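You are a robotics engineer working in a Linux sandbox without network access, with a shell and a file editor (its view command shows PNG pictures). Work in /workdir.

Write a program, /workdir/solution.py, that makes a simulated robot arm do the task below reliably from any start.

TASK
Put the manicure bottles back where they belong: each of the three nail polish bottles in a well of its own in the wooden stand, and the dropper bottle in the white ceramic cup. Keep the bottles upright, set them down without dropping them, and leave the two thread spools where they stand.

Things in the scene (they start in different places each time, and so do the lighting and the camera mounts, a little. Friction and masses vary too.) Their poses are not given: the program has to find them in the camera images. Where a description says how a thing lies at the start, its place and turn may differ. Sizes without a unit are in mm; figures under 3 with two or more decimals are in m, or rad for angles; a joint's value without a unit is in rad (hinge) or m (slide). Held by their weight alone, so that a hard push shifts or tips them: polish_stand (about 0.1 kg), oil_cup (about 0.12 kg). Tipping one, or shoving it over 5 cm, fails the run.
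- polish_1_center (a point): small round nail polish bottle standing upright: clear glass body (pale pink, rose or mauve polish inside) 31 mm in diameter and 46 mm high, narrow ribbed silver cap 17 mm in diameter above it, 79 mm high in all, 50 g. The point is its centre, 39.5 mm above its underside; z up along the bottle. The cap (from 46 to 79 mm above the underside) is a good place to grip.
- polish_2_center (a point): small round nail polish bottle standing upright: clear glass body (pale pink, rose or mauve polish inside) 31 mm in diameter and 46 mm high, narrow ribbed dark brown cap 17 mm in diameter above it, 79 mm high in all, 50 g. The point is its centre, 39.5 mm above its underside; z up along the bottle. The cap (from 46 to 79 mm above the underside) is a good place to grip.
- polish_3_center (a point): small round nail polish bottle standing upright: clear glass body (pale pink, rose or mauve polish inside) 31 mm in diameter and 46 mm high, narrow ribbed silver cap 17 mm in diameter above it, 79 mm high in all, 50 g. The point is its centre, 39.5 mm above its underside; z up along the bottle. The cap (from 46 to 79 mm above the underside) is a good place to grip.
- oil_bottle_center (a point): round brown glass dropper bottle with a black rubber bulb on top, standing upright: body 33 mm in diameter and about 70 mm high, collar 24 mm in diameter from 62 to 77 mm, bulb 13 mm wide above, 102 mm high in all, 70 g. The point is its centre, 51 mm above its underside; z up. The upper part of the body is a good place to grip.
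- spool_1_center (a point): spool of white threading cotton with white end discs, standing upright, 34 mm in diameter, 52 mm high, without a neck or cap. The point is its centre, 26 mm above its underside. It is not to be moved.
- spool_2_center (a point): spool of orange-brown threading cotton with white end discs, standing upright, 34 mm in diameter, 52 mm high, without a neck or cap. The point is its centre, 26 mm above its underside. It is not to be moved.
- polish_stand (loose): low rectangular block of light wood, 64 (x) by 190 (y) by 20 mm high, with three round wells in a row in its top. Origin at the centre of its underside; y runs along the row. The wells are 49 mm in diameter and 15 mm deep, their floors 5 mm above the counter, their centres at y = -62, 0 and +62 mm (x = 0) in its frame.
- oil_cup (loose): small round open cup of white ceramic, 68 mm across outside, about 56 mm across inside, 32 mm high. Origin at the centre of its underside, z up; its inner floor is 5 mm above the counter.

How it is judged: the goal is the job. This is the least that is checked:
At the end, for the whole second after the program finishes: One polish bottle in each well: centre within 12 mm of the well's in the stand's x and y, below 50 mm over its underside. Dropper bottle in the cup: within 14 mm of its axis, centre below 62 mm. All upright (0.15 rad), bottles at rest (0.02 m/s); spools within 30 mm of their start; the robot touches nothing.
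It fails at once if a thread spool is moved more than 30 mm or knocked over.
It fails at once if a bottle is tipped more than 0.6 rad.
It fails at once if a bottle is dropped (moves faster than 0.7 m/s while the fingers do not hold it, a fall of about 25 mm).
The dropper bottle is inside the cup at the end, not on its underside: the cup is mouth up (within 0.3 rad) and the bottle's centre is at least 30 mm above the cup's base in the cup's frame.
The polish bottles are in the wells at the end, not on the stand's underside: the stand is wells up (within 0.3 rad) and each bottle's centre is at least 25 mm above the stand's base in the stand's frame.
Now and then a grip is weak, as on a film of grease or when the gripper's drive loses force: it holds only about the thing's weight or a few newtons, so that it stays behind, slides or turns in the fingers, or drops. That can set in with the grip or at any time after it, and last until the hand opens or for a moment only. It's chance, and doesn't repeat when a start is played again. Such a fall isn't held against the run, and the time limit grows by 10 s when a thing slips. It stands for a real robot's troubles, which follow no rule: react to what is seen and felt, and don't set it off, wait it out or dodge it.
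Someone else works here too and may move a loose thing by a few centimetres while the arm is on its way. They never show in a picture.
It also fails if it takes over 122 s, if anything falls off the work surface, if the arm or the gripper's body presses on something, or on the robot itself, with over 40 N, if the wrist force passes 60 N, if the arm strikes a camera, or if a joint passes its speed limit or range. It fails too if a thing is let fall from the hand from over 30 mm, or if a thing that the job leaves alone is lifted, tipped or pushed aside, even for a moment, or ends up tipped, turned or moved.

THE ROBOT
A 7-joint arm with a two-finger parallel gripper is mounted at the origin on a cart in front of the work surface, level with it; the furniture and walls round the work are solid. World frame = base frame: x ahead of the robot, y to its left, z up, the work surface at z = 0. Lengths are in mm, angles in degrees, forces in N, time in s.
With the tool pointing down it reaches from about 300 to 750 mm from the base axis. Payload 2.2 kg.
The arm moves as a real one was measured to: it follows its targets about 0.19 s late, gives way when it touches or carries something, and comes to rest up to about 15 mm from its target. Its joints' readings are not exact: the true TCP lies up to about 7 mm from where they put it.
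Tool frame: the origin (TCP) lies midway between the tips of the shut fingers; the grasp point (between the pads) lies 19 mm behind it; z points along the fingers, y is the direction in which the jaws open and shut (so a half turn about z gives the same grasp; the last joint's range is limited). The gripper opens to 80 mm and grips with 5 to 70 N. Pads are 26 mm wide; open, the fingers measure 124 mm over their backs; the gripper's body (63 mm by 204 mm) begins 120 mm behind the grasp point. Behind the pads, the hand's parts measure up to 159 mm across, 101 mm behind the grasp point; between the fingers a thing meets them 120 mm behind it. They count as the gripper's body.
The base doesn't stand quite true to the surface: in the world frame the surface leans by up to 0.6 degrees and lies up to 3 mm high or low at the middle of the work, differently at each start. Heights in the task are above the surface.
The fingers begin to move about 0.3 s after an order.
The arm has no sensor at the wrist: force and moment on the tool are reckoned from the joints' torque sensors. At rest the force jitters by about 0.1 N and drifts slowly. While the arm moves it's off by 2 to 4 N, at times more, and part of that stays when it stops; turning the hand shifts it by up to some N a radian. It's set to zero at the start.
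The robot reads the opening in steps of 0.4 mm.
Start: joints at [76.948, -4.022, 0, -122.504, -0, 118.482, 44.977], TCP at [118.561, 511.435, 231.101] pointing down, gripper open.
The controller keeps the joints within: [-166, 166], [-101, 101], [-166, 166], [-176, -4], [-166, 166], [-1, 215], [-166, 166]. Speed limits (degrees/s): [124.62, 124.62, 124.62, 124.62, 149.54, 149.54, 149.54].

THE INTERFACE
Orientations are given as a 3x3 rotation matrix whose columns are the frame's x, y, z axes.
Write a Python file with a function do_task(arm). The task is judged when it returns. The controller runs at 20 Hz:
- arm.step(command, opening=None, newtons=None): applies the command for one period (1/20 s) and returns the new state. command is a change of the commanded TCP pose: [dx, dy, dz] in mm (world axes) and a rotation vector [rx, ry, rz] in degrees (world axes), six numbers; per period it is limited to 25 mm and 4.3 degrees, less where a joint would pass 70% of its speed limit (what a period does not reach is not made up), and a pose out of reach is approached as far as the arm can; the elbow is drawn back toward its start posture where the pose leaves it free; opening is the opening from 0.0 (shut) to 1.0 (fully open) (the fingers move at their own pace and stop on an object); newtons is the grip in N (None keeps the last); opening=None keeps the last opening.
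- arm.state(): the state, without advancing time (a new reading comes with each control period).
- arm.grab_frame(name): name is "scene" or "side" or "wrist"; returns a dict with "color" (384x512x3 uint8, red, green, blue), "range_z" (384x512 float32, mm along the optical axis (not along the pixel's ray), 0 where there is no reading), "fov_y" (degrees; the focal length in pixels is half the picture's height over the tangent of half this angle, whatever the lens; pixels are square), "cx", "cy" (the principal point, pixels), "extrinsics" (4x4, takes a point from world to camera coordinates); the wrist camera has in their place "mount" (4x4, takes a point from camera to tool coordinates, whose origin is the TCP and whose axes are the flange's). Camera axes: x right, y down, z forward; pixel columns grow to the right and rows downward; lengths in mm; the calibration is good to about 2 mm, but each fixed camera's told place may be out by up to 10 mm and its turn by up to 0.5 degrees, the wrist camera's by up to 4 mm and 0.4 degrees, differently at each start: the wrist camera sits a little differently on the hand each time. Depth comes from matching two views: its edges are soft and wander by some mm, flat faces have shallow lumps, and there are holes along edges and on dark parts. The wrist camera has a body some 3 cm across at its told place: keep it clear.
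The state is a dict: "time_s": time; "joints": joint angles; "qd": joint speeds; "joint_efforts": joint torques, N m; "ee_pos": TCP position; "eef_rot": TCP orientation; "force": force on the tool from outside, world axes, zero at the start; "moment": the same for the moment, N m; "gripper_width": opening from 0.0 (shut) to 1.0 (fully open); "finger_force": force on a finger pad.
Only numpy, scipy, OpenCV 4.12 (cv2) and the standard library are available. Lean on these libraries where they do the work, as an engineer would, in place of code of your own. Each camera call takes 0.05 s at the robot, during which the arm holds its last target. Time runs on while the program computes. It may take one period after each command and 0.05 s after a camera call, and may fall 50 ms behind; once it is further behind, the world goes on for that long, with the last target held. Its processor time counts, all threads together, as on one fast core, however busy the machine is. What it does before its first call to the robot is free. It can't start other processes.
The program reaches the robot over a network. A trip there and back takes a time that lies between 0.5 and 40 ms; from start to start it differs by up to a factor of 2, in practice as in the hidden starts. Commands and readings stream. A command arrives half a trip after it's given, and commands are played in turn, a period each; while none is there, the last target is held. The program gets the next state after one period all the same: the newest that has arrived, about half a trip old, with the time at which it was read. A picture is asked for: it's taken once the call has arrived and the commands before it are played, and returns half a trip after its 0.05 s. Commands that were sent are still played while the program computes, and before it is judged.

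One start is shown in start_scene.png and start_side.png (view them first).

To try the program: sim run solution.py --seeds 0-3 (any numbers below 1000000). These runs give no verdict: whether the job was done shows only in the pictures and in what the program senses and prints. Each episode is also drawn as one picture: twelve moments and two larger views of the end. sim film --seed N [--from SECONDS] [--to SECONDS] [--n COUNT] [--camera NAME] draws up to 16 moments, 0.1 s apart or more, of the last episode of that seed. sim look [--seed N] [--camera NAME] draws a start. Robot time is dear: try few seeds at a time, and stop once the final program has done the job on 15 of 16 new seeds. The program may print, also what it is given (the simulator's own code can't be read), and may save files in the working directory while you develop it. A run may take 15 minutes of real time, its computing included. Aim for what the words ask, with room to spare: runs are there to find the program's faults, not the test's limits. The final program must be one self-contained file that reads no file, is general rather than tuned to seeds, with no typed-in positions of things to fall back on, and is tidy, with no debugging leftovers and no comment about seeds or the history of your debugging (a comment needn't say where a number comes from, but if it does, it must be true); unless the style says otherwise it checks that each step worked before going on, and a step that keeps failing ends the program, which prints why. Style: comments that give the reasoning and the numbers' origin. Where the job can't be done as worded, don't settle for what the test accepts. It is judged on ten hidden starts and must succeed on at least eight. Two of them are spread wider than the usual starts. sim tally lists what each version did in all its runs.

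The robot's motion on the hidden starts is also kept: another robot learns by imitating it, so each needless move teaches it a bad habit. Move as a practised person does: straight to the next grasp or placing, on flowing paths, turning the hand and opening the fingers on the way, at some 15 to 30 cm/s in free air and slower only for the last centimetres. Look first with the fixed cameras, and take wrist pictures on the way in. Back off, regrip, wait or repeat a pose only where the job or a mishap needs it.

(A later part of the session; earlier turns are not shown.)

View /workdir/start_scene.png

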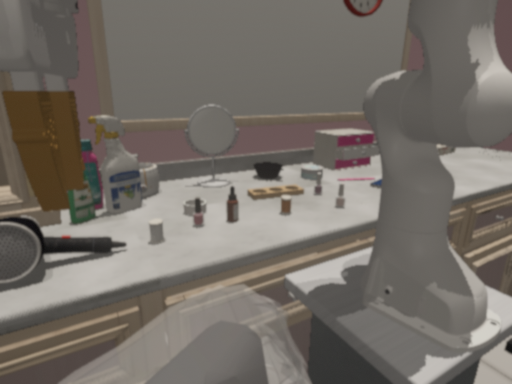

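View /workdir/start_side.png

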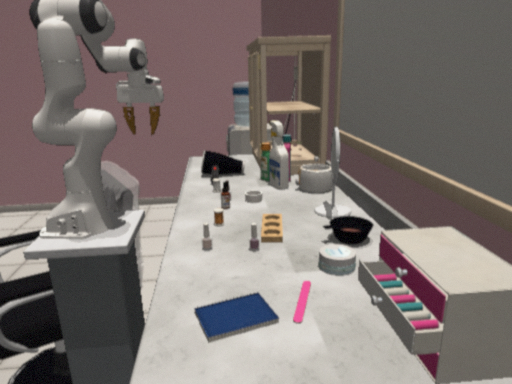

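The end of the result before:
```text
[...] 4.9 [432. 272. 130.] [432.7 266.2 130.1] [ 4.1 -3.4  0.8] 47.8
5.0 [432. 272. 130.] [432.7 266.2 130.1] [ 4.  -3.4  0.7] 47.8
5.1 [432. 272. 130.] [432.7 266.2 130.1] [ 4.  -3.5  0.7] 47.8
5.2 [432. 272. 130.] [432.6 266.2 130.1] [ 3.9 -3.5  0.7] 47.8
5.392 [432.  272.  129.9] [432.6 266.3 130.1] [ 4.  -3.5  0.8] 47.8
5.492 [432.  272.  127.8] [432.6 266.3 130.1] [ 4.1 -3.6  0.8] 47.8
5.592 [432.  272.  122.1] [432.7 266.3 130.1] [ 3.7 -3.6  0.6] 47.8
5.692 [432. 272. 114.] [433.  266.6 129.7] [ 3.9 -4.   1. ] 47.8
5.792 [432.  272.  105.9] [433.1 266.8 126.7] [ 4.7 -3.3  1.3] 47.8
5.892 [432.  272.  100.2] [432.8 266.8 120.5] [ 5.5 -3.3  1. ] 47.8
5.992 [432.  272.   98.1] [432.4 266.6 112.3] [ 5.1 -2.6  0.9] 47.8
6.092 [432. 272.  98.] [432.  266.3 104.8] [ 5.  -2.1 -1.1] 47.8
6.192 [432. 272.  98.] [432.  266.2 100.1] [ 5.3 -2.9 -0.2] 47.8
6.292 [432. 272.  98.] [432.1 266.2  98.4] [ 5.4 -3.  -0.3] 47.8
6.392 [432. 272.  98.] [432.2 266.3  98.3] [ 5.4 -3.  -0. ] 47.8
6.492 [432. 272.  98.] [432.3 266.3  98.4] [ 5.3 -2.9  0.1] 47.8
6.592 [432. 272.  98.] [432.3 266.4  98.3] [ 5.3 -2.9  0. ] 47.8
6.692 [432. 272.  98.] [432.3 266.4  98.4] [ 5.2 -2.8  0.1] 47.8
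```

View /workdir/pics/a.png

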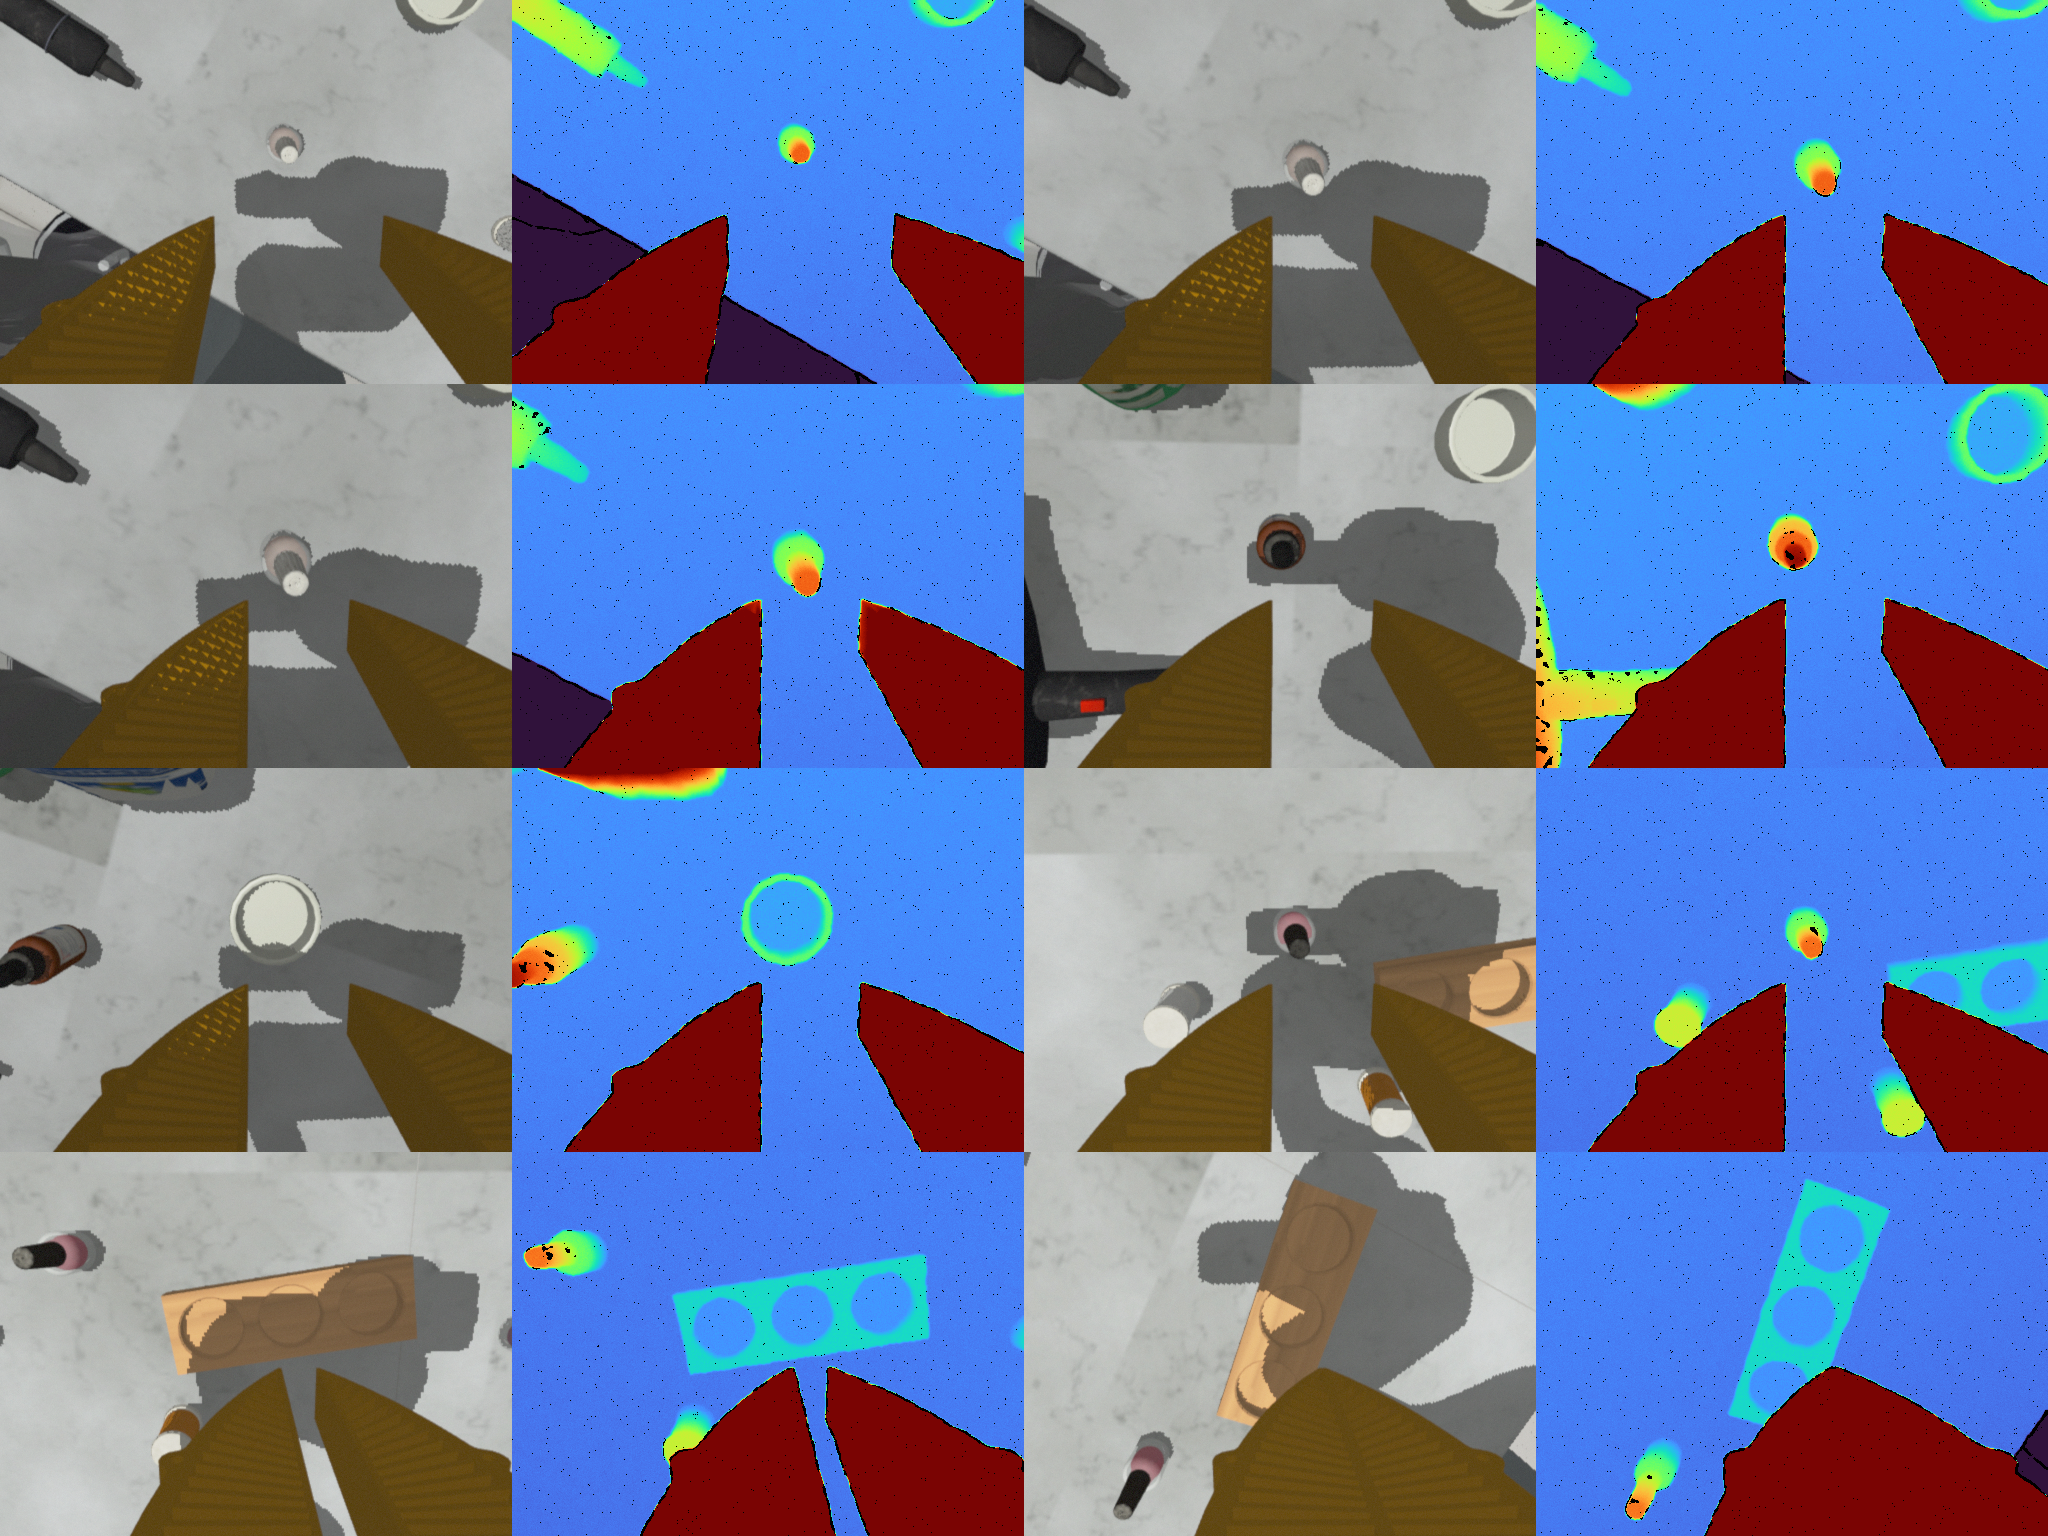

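```bash
cd /workdir; cat > v3.py <<'E'
import numpy as np,pickle,cv2
from scipy.spatial.transform import Rotation as Ro
np.set_printoptions(precision=1,suppress=True,linewidth=200)
def tool(f):
    z=f['range_z'];F=192/np.tan(np.radians(f['fov_y'])/2);v,u=np.mgrid[:384,:512]
    return np.stack([(u-f['cx'])*z/F,(v-f['cy'])*z/F,z],-1)@f['mount'][:3,:3].T+f['mount'][:3,3]
def tips(f):
    P=tool(f);z=f['range_z']
    m=(z>0)&(P[...,2]<12); m=cv2.erode(m.astype('uint8'),np.ones((3,3)))>0
    Q=P[m];o=[]
    for sg in(-1,1):
        q=Q[Q[:,1]*sg>0]; zt=np.sort(q[:,2])[-15]; t=q[q[:,2]>zt-30]
        o+=[np.percentile(t[:,0],90),sg*np.percentile(sg*t[:,1],4),zt]
    return np.array(o),Q
for s in range(8):
    d=pickle.load(open(f'data/s{s}.pkl','rb'))
    print(s,[tips(f)[0] for f in d['wrist'][:2]])
log,fr=pickle.load(open('data/m0.pkl','rb'))
for tag,a,f,b in fr:
    if 'mount' not in f: continue
    P=(tool(f)@a['eef_rot'].T+a['ee_pos'])[f['range_z']>0]; Q=P[abs(P[:,2])<20]
    if tag=='start':continue
    for t in [10,5,3,2,2]:
        A=np.c_[Q[:,:2]-a['ee_pos'][:2],np.ones(len(Q))]; k=np.linalg.lstsq(A,Q[:,2],rcond=None)[0]; r=Q[:,2]-A@k; Q=Q[abs(r)<t]
    h=P[:,2]-np.c_[P[:,:2]-a['ee_pos'][:2],np.ones(len(P))]@k
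    c=(np.linalg.norm(P[:,:2]-([432,272] if tag[:3]=='pol' and tag!='pol2' else [540,-62]),axis=1)<20)&(h>72)&(h<85)
    print(tag,tips(f)[0],round(a['gripper_width']*80,1),k*[57,57,1],round(r.std(),2),P[c].mean(0) if c.any() else '',np.median(h[c]) if c.any() else '',b['ee_pos']-a['ee_pos'])
Q=tips(fr[1][2])[1]
for z in range(0,-110,-10):
    q=Q[(abs(Q[:,2]-z)<2)&(Q[:,1]<0)]
    if len(q):print(z,np.percentile(q[:,0],[1,99]),np.percentile(q[:,1],[1,99]))
for p,R,s in log[130:390:4]: print(round(s['time_s'],3),p,s['ee_pos']-p,Ro.from_matrix(s['eef_rot']@R.T).as_rotvec(degrees=True),s['joints'],s['force'])
E
python3 v3.py
```

```text
0 [array([ 11.1, -38.3,  -8.3,  10.8,  41. ,  -3.9]), array([ 11. , -38.3,  -7.3,  10.8,  41. ,  -4.2])]
1 [array([ 11.5, -42.1,  -6.1,  11.4,  37.4,  -3.9]), array([ 11.6, -42.1,  -6.6,  11.4,  37.3,  -3.9])]
2 [array([ 10.5, -38.7,  -5.7,   9.8,  40.6,  -3.1]), array([ 10.5, -38.6,  -5.6,   9.8,  40.6,  -3.5])]
3 [array([ 13.2, -39.4,  -7.5,  13. ,  40. ,  -5. ]), array([ 13.3, -39.5,  -7.7,  13. ,  40.1,  -5.4])]
4 [array([ 14. , -39.5,  -3.1,  14. ,  40. ,  -0.8]), array([ 13.9, -39.5,  -3.2,  13.9,  40. ,  -0.5])]
5 [array([ 16.2, -38.5,  -4.6,  15.7,  40.6,  -2.5]), array([ 16.2, -38.4,  -5. ,  15.7,  40.7,  -2.3])]
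6 [array([ 12.9, -38.2,  -9.2,  12.8,  41. ,  -5.7]), array([ 12.9, -38.1,  -9.1,  12.8,  41.2,  -5.8])]
7 [array([ 12.7, -40.6,  -6.3,  12.8,  39. ,  -4.5]), array([ 12.8, -40.5,  -6.2,  12.8,  39. ,  -4.7])]
pol200 [ 11.  -38.3  -7.4  10.8  41.   -3.4] 79.9 [0.7 0.4 6.7] 0.75 [446.8 273.5  85.1] 78.54800620178028 [ 0.1 -0.1 -0. ]
pol130 [ 11.1 -23.2  -6.3  10.8  25.1  -3.7] 47.8 [0.6 0.4 6.8] 0.7 [446.3 274.3  84.9] 78.50894576071498 [-0.  0. -0.]
pol98 [ 11.2 -23.5  -6.3  10.8  25.1  -4. ] 47.8 [0.6 0.4 6.7] 0.68 [445.9 274.8  84.9] 78.48171837424648 [-0.  0. -0.]
oil150 [ 11.1 -23.4  -6.5  10.9  25.   -4.3] 47.8 [0.9 0.5 7.9] 0.72   [-0.  0.  0.]
cup150 [ 11.1 -23.5  -6.2  10.9  25.   -4. ] 47.8 [0.7 0.2 7.1] 0.71   [-0.1  0.2 -0. ]
mv [ 11.1 -23.4  -6.9  10.9  25.   -4.8] 47.8 [0.7 0.2 7.1] 0.71   [ 1.1 -2.8  0. ]
mv [ 11.1 -23.4  -6.7  10.8  25.   -4.3] 47.8 [0.9 0.3 7.2] 0.71   [ -2.9 -17.9  -0.7]
mv [ 11.2 -23.3  -6.5  10.8  24.9  -3.9] 47.8 [0.6 0.1 6.1] 0.71 [557.2 -56.2  82.5] 77.48912609063417 [ -4.7 -23.8  -0.1]
mv [ 11.  -23.3  -6.2  10.8  25.   -4.3] 47.8 [ 0.6 -0.   5.4] 0.71 [555.6 -55.1  83.8] 78.7135266897605 [ -3.7 -15.5  -0. ]
mv [ 11.1 -23.2  -6.5  10.8  25.   -4.3] 47.8 [ 0.5 -0.1  5.1] 0.71 [555.3 -59.4  83.4] 78.5017937251796 [-0.7 -2.7 -0.1]
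pol2 [ 11.1 -23.5  -6.6  10.8  25.   -4.4] 47.8 [ 0.5 -0.1  5.1] 0.71 [555.2 -60.8  83.5] 78.53055724015204 [ 0.   0.1 -0. ]
stand [10.9 -8.  -5.8 10.9  9.4 -5.9] 16.9 [ 0.3 -0.2  4.2] 0.72 [554.  -63.2  82. ] 78.43772787032154 [ 0.   0.1 -0. ]
stand2 [11.1 -0.3 -6.1 11.3  0.6 -6. ] 0.4 [ 0.5 -0.3  4.2] 0.71 [553.4 -62.5  81. ] 78.12293038454926 [ 0.  0. -0.]
-10 [-9.5 11.4] [-44.1 -38.3]
-20 [-10.8  11.4] [-49.2 -38.3]
-30 [-8.4 11.4] [-56.3 -38.2]
-40 [-10.8  11.5] [-59.3 -38.2]
-50 [-11.5  11.6] [-63.6 -38.2]
-60 [-10.2  11.6] [-66.2 -38.1]
-70 [-11.1  11.7] [-68.6 -38.1]
-80 [-9.9 11.5] [-74.5 -38. ]
-90 [-7.4 11.6] [-74.7 -38. ]
-100 [ 1.4 11.8] [-74.9 -38.1]
6.792 [432. 272.  98.] [ 0.2 -5.6  0.3] [-1.4  0.2  0.7] [  36.7    4.4   -4.5 -133.6   -1.1  137.    45.2] [ 5.2 -2.8  0.1]
7.075 [432.  272.  101.6] [ 0.2 -5.5 -3.3] [-1.4  0.2  0.7] [  36.4    4.4   -4.2 -133.6   -1.1  137.    45.2] [ 5.1 -2.8 -0. ]
7.275 [432. 272. 124.] [  0.3  -5.4 -25.5] [-1.4  0.2  0.7] [  36.2    4.3   -4.1 -133.6   -1.1  137.    45.2] [ 5.2 -2.8 -0.8]
7.475 [432.  272.  146.4] [  3.5  -3.1 -36.3] [-1.  -0.3  0.7] [  36.     3.3   -3.9 -133.1   -1.1  136.1   45.2] [ 5.8 -3.6 -3.2]
7.675 [432.1 272.1 150. ] [  5.2  -1.7 -15.2] [-0.7 -0.6  0.7] [  35.8    0.9   -3.7 -131.9   -1.1  133.    45.2] [ 5.  -2.3 -1.3]
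7.875 [437.7 279.  150. ] [-0.8 -8.4 -4.3] [-0.5 -0.8  2.7] [  35.6   -0.3   -3.5 -131.8   -1.1  131.9   45.2] [ 5.7 -2.7 -1.2]
8.075 [456.2 301.7 150. ] [-18.1 -28.5  -2.5] [-0.4 -1.   7.8] [  35.5   -0.2   -3.2 -131.4   -1.1  131.8   47. ] [ 5.2 -3.7 -1.5]
8.275 [482.8 334.4 150. ] [-32.3 -45.    2.9] [-0.3 -1.4 11.5] [  35.5    2.1   -2.4 -127.7   -1.1  130.9   53.8] [ 3.7 -5.5  0.4]
8.475 [506.6 363.6 150. ] [-31.9 -46.4   5.9] [-0.3 -1.6 11.2] [  35.9    7.3   -1.7 -120.4   -1.1  129.    63.7] [ 5.7 -6.8 -0.2]
8.675 [518.6 378.3 150. ] [-19.7 -31.2   3.9] [-0.4 -1.4  7.1] [  36.9   13.5   -1.7 -112.1   -0.8  126.6   73. ] [ 5.9 -7.4 -0.1]
8.875 [520. 380. 150.] [ -5.6 -13.6  -0.7] [-0.5 -1.2  2.8] [  37.5   18.    -1.7 -106.3   -0.7  124.9   78.4] [ 5.7 -7.  -0.4]
9.075 [520. 380. 150.] [ 0.3 -8.5 -3.3] [-0.6 -1.   1.5] [  37.5   19.6   -1.7 -104.2   -0.6  124.2   79.8] [ 4.4 -9.1 -0. ]
9.275 [520. 380. 150.] [ 1.2 -7.8 -2.6] [-0.7 -1.   1.2] [  37.5   19.8   -1.7 -103.8   -0.6  124.    80. ] [ 4.6 -8.7  0.4]
9.475 [520. 380. 150.] [ 1.4 -7.7 -2.2] [-0.7 -1.   1.2] [  37.5   19.8   -1.7 -103.7   -0.6  123.9   80.1] [ 5.  -8.7 -0.2]
9.758 [520.1 379.9 150. ] [ 1.3 -7.6 -2.2] [-0.7 -1.   1.1] [  37.5   19.8   -1.7 -103.7   -0.6  123.9   80.1] [ 4.9 -8.9 -0.2]
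9.958 [525.2 370.6 150. ] [-3.8  1.6 -2.2] [-0.6 -1.  -0.1] [  37.5   19.8   -1.7 -103.7   -0.6  123.9   80.1] [ 4.9 -8.9  0. ]
10.158 [542.  340.1 150. ] [-17.9  28.2  -2.2] [-0.6 -1.  -4.2] [  37.1   19.8   -1.7 -103.7   -0.6  123.9   79.5] [ 5.2 -5.5  0.2]
10.358 [566.2 296.2 150. ] [-25.3  46.8  -2.2] [-0.7 -1.  -6.8] [  34.5   19.8   -1.8 -103.7   -0.6  123.9   73.4] [ 4.8 -5.7  0.6]
10.558 [587.8 257.1 150. ] [-19.9  39.2  -2.1] [-0.9 -1.  -6.9] [  30.2   19.8   -2.3 -103.7   -0.6  123.9   63.3] [ 5.9 -4.8 -0. ]
10.758 [598.7 237.3 150. ] [-9.6 14.1 -2.1] [-1.1 -1.  -4.5] [  26.1   19.8   -2.7 -103.7   -0.6  123.9   53.7] [ 4.7 -5.1  0.3]
10.958 [600. 235. 150.] [-1.4 -6.4 -1.8] [-1.2 -1.  -1.7] [  23.9   19.8   -2.7 -103.7   -0.6  123.9   48.4] [ 6.  -4.2 -1.5]
11.158 [600. 235. 150.] [-0.4 -8.  -1.5] [-1.2 -1.  -0.8] [  23.7   19.8   -2.7 -103.7   -0.6  123.9   47.3] [ 5.  -4.2 -1.7]
11.358 [600. 235. 150.] [-0.8 -7.  -1.5] [-1.1 -1.  -0.6] [  23.7   19.8   -2.6 -103.7   -0.6  123.9   47.2] [ 4.7 -4.9 -1.9]
11.558 [600. 235. 150.] [-1.  -6.6 -1.5] [-1.1 -1.  -0.5] [  23.7   19.8   -2.5 -103.7   -0.6  123.9   47.2] [ 5.  -5.  -1.7]
11.842 [600. 235. 150.] [-1.2 -5.9 -1.6] [-1.1 -1.  -0.5] [  23.7   19.8   -2.5 -103.7   -0.6  123.9   47.2] [ 5.4 -5.3 -1.7]
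12.042 [599.  230.2 150. ] [-0.3 -1.  -1.6] [-1.1 -1.  -0.2] [  23.7   19.8   -2.5 -103.7   -0.6  123.9   47.2] [ 5.7 -5.2 -1.7]
12.333 [595.3 211.6 150. ] [ 5.8 11.2 -1.6] [-1.1 -0.9  0.5] [  23.1   19.8   -2.5 -103.7   -0.6  123.9   47.2] [ 4.8 -2.6 -0.1]
12.533 [588.1 176.3 150. ] [15.2 34.5 -3.2] [-1.2 -0.7  1.9] [  22.1   19.7   -2.5 -103.9   -0.6  123.9   47.1] [ 6.5 -2.  -0.2]
12.817 [578.3 127.6 150. ] [17.4 32.2 -7.1] [-1.9  0.6  2. ] [  19.3   17.4   -3.9 -107.8   -0.6  124.1   46.2] [ 6.5 -4.4 -0.8]
13.017 [567.2  72.6 150. ] [21.3 49.8 -4.9] [-1.9  0.9  3.4] [  17.2   14.8   -5.  -111.2   -0.5  124.7   45.2] [ 7.3 -4.4 -1. ]
13.3 [556.5  19.7 150. ] [16.9 29.6 -4.9] [-2.   1.1  2.1] [  13.2   10.8   -7.7 -116.9   -0.5  126.3   43.2] [ 6.3 -6.8 -1. ]
13.5 [547.9 -22.9 150. ] [15.3 33.9 -3.9] [-1.8  1.2  2.5] [  10.6    8.8   -9.  -119.5   -0.5  127.    41.8] [ 6.2 -4.4 -0.1]
13.783 [542.4 -50.  150. ] [ 7.9 11.3 -3.9] [-1.6  1.4  0.9] [   7.2    7.   -10.7 -122.    -0.5  127.6   40.2] [ 6.8 -6.4 -0.4]
13.983 [540.2 -60.9 150. ] [ 5.1  4.3 -3.5] [-1.5  1.4  0.4] [   5.6    6.4  -11.  -122.8   -0.5  127.8   39.5] [ 5.4 -5.6  0.2]
14.275 [540. -62. 150.] [ 2.4 -4.3 -3.6] [-1.4  1.3 -0.4] [   4.5    6.1  -11.  -123.1   -0.5  127.9   39.2] [ 5.9 -6.3 -0.4]
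14.475 [540. -62. 150.] [ 2.2 -4.9 -3.7] [-1.4  1.3 -0.4] [   4.3    6.1  -10.8 -123.2   -0.5  128.    39.2] [ 6.1 -6.7 -0.4]
14.675 [540. -62. 150.] [ 2.3 -3.9 -3.8] [-1.3  1.3 -0.3] [   3.7    6.1  -10.2 -123.2   -0.5  128.    39.2] [ 6.  -7.3 -0.8]
14.875 [540. -62. 150.] [ 2.3 -3.7 -3.9] [-1.2  1.3 -0.3] [   3.1    6.1   -9.5 -123.2   -0.5  128.    39.2] [ 6.  -7.5 -0.7]
15.158 [540.  -62.1 150. ] [ 2.4 -3.4 -3.9] [-1.1  1.3 -0.3] [   2.2    6.    -8.7 -123.2   -0.5  128.    39.2] [ 5.7 -7.7 -0.7]
15.358 [537.1 -71.9 150. ] [ 5.3  6.3 -3.9] [-1.1  1.3 -0.4] [   1.8    6.    -8.3 -123.2   -0.5  128.    39.2] [ 5.8 -7.6 -0.7]
15.558 [ 527.6 -104.1  150. ] [12.8 31.2 -4.1] [-1.1  1.3 -0.4] [   0.9    5.9   -8.2 -123.4   -0.5  128.    38.4] [ 6.7 -6.7 -0.9]
15.758 [ 514.  -150.4  150. ] [18.7 48.7 -4.4] [-0.9  1.4 -0.4] [  -1.9    5.5   -8.5 -124.    -0.5  128.2   35.3] [ 7.7 -4.6 -1.3]
15.958 [ 501.9 -191.7  150. ] [16.8 41.5 -4. ] [-0.9  1.5 -0.6] [  -5.5    5.1  -10.2 -124.5   -0.5  128.3   30.2] [ 7.1 -6.  -0.4]
16.158 [ 495.7 -212.5  150. ] [ 7.8 17.5 -3.4] [-0.9  1.5 -0.7] [  -9.1    5.   -11.6 -124.6   -0.5  128.3   25.3] [ 6.3 -7.3 -1.2]
16.358 [ 495. -215.  150.] [-0.4 -2.3 -3.3] [-0.9  1.5 -0.6] [ -11.3    5.   -12.  -124.6   -0.5  128.4   22.7] [ 5.2 -7.5 -0.1]
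16.558 [ 495. -215.  150.] [-1.4 -4.7 -3.3] [-0.9  1.5 -0.5] [ -11.7    5.   -11.9 -124.6   -0.5  128.4   22.3] [ 6.6 -6.8 -0.8]
16.758 [ 495. -215.  150.] [-0.4 -2.5 -3.4] [-0.8  1.5 -0.3] [ -12.1    5.   -11.2 -124.6   -0.5  128.4   22.3] [ 5.7 -7.  -1.2]
16.958 [ 495. -215.  150.] [-0.4 -2.3 -3.5] [-0.8  1.5 -0.3] [ -12.8    5.   -10.5 -124.6   -0.5  128.4   22.3] [ 5.8 -7.7 -1.3]
17.417 [ 495. -215.  150.] [-0.3 -2.3 -3.7] [-0.7  1.4 -0.3] [ -14.1    5.    -9.2 -124.6   -0.5  128.4   22.3] [ 5.9 -7.8 -1.1]
17.617 [ 495. -215.  150.] [-0.3 -2.2 -3.7] [-0.6  1.5  4.2] [ -14.2    5.    -9.1 -124.6   -0.5  128.4   22.3] [ 5.8 -7.9 -1.5]
17.817 [ 495. -215.  150.] [-0.9 -3.6 -3.7] [-0.4  1.5 15.7] [ -14.7    5.    -8.8 -124.6   -0.5  128.4   25.4] [ 5.7 -6.9 -0.6]
18.017 [ 495. -215.  150.] [-1.  -4.  -3.7] [-0.3  1.5 24.4] [ -14.9    5.    -8.6 -124.6   -0.5  128.4   37.8] [ 7.1 -9.4 -0. ]
18.217 [ 495. -215.  150.] [-0.8 -3.4 -3.7] [-0.2  1.5 27. ] [ -14.9    5.    -8.6 -124.6   -0.5  128.4   54.2] [  4.2 -12.8  -1.1]
18.417 [ 495. -215.  150.] [-0.8 -3.3 -3.7] [-0.3  1.5 20.1] [ -14.9    5.    -8.5 -124.6   -0.5  128.4   70.6] [  3.3 -14.6   0.1]
18.617 [ 495. -215.  150.] [-0.7 -3.1 -3.8] [-0.4  1.5 11. ] [ -15.1    5.    -8.3 -124.6   -0.5  128.4   80.9] [  2.  -14.8  -0.6]
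18.817 [ 495. -215.  150.] [-0.7 -3.1 -3.8] [-0.4  1.4  8.1] [ -15.6    5.    -7.9 -124.6   -0.5  128.4   83.7] [  1.6 -14.6  -0.9]
19.017 [ 495. -215.  150.] [-0.8 -3.3 -3.9] [-0.4  1.4  7.6] [ -16.1    5.    -7.4 -124.6   -0.5  128.4   84.2] [  2.3 -15.5  -0.9]
19.217 [ 495. -215.  150.] [-0.8 -3.2 -3.9] [-0.4  1.4  7.5] [ -16.6    5.    -6.9 -124.6   -0.5  128.4   84.3] [  2.5 -15.1  -0.9]
19.5 [ 495.2 -215.   150. ] [-0.9 -3.  -4. ] [-0.3  1.4  7.5] [ -17.1    5.    -6.3 -124.6   -0.5  128.4   84.3] [  2.2 -15.3  -1. ]
19.7 [ 497. -215.  150.] [-2.6 -2.8 -4. ] [-0.3  1.4  7.5] [ -17.4    5.    -6.1 -124.6   -0.5  128.4   84.4] [  2.3 -15.4  -0.9]
19.9 [ 497. -215.  150.] [-2.3 -2.  -4.1] [-0.3  1.4  7.5] [ -17.7    5.    -5.7 -124.6   -0.5  128.4   84.4] [  2.1 -15.5  -0.8]
20.1 [ 497. -215.  150.] [-2.2 -1.8 -4.1] [-0.2  1.4  7.5] [ -18.     5.    -5.3 -124.6   -0.5  128.4   84.5] [  2.1 -15.5  -0.5]
20.3 [ 498.8 -215.   150. ] [-4.1 -1.9 -4.1] [-0.2  1.4  7.5] [ -18.3    5.    -5.  -124.6   -0.5  128.4   84.5] [  2.1 -15.5  -0.5]
20.5 [ 499. -215.  150.] [-4.  -1.3 -4.1] [-0.2  1.3  7.4] [ -18.6    5.    -4.7 -124.6   -0.5  128.4   84.5] [  2.6 -15.8  -0.8]
20.7 [ 499. -215.  150.] [-3.8 -0.8 -4.1] [-0.2  1.3  7.4] [ -18.8    5.    -4.4 -124.6   -0.5  128.4   84.6] [  2.8 -15.7  -0.9]
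```

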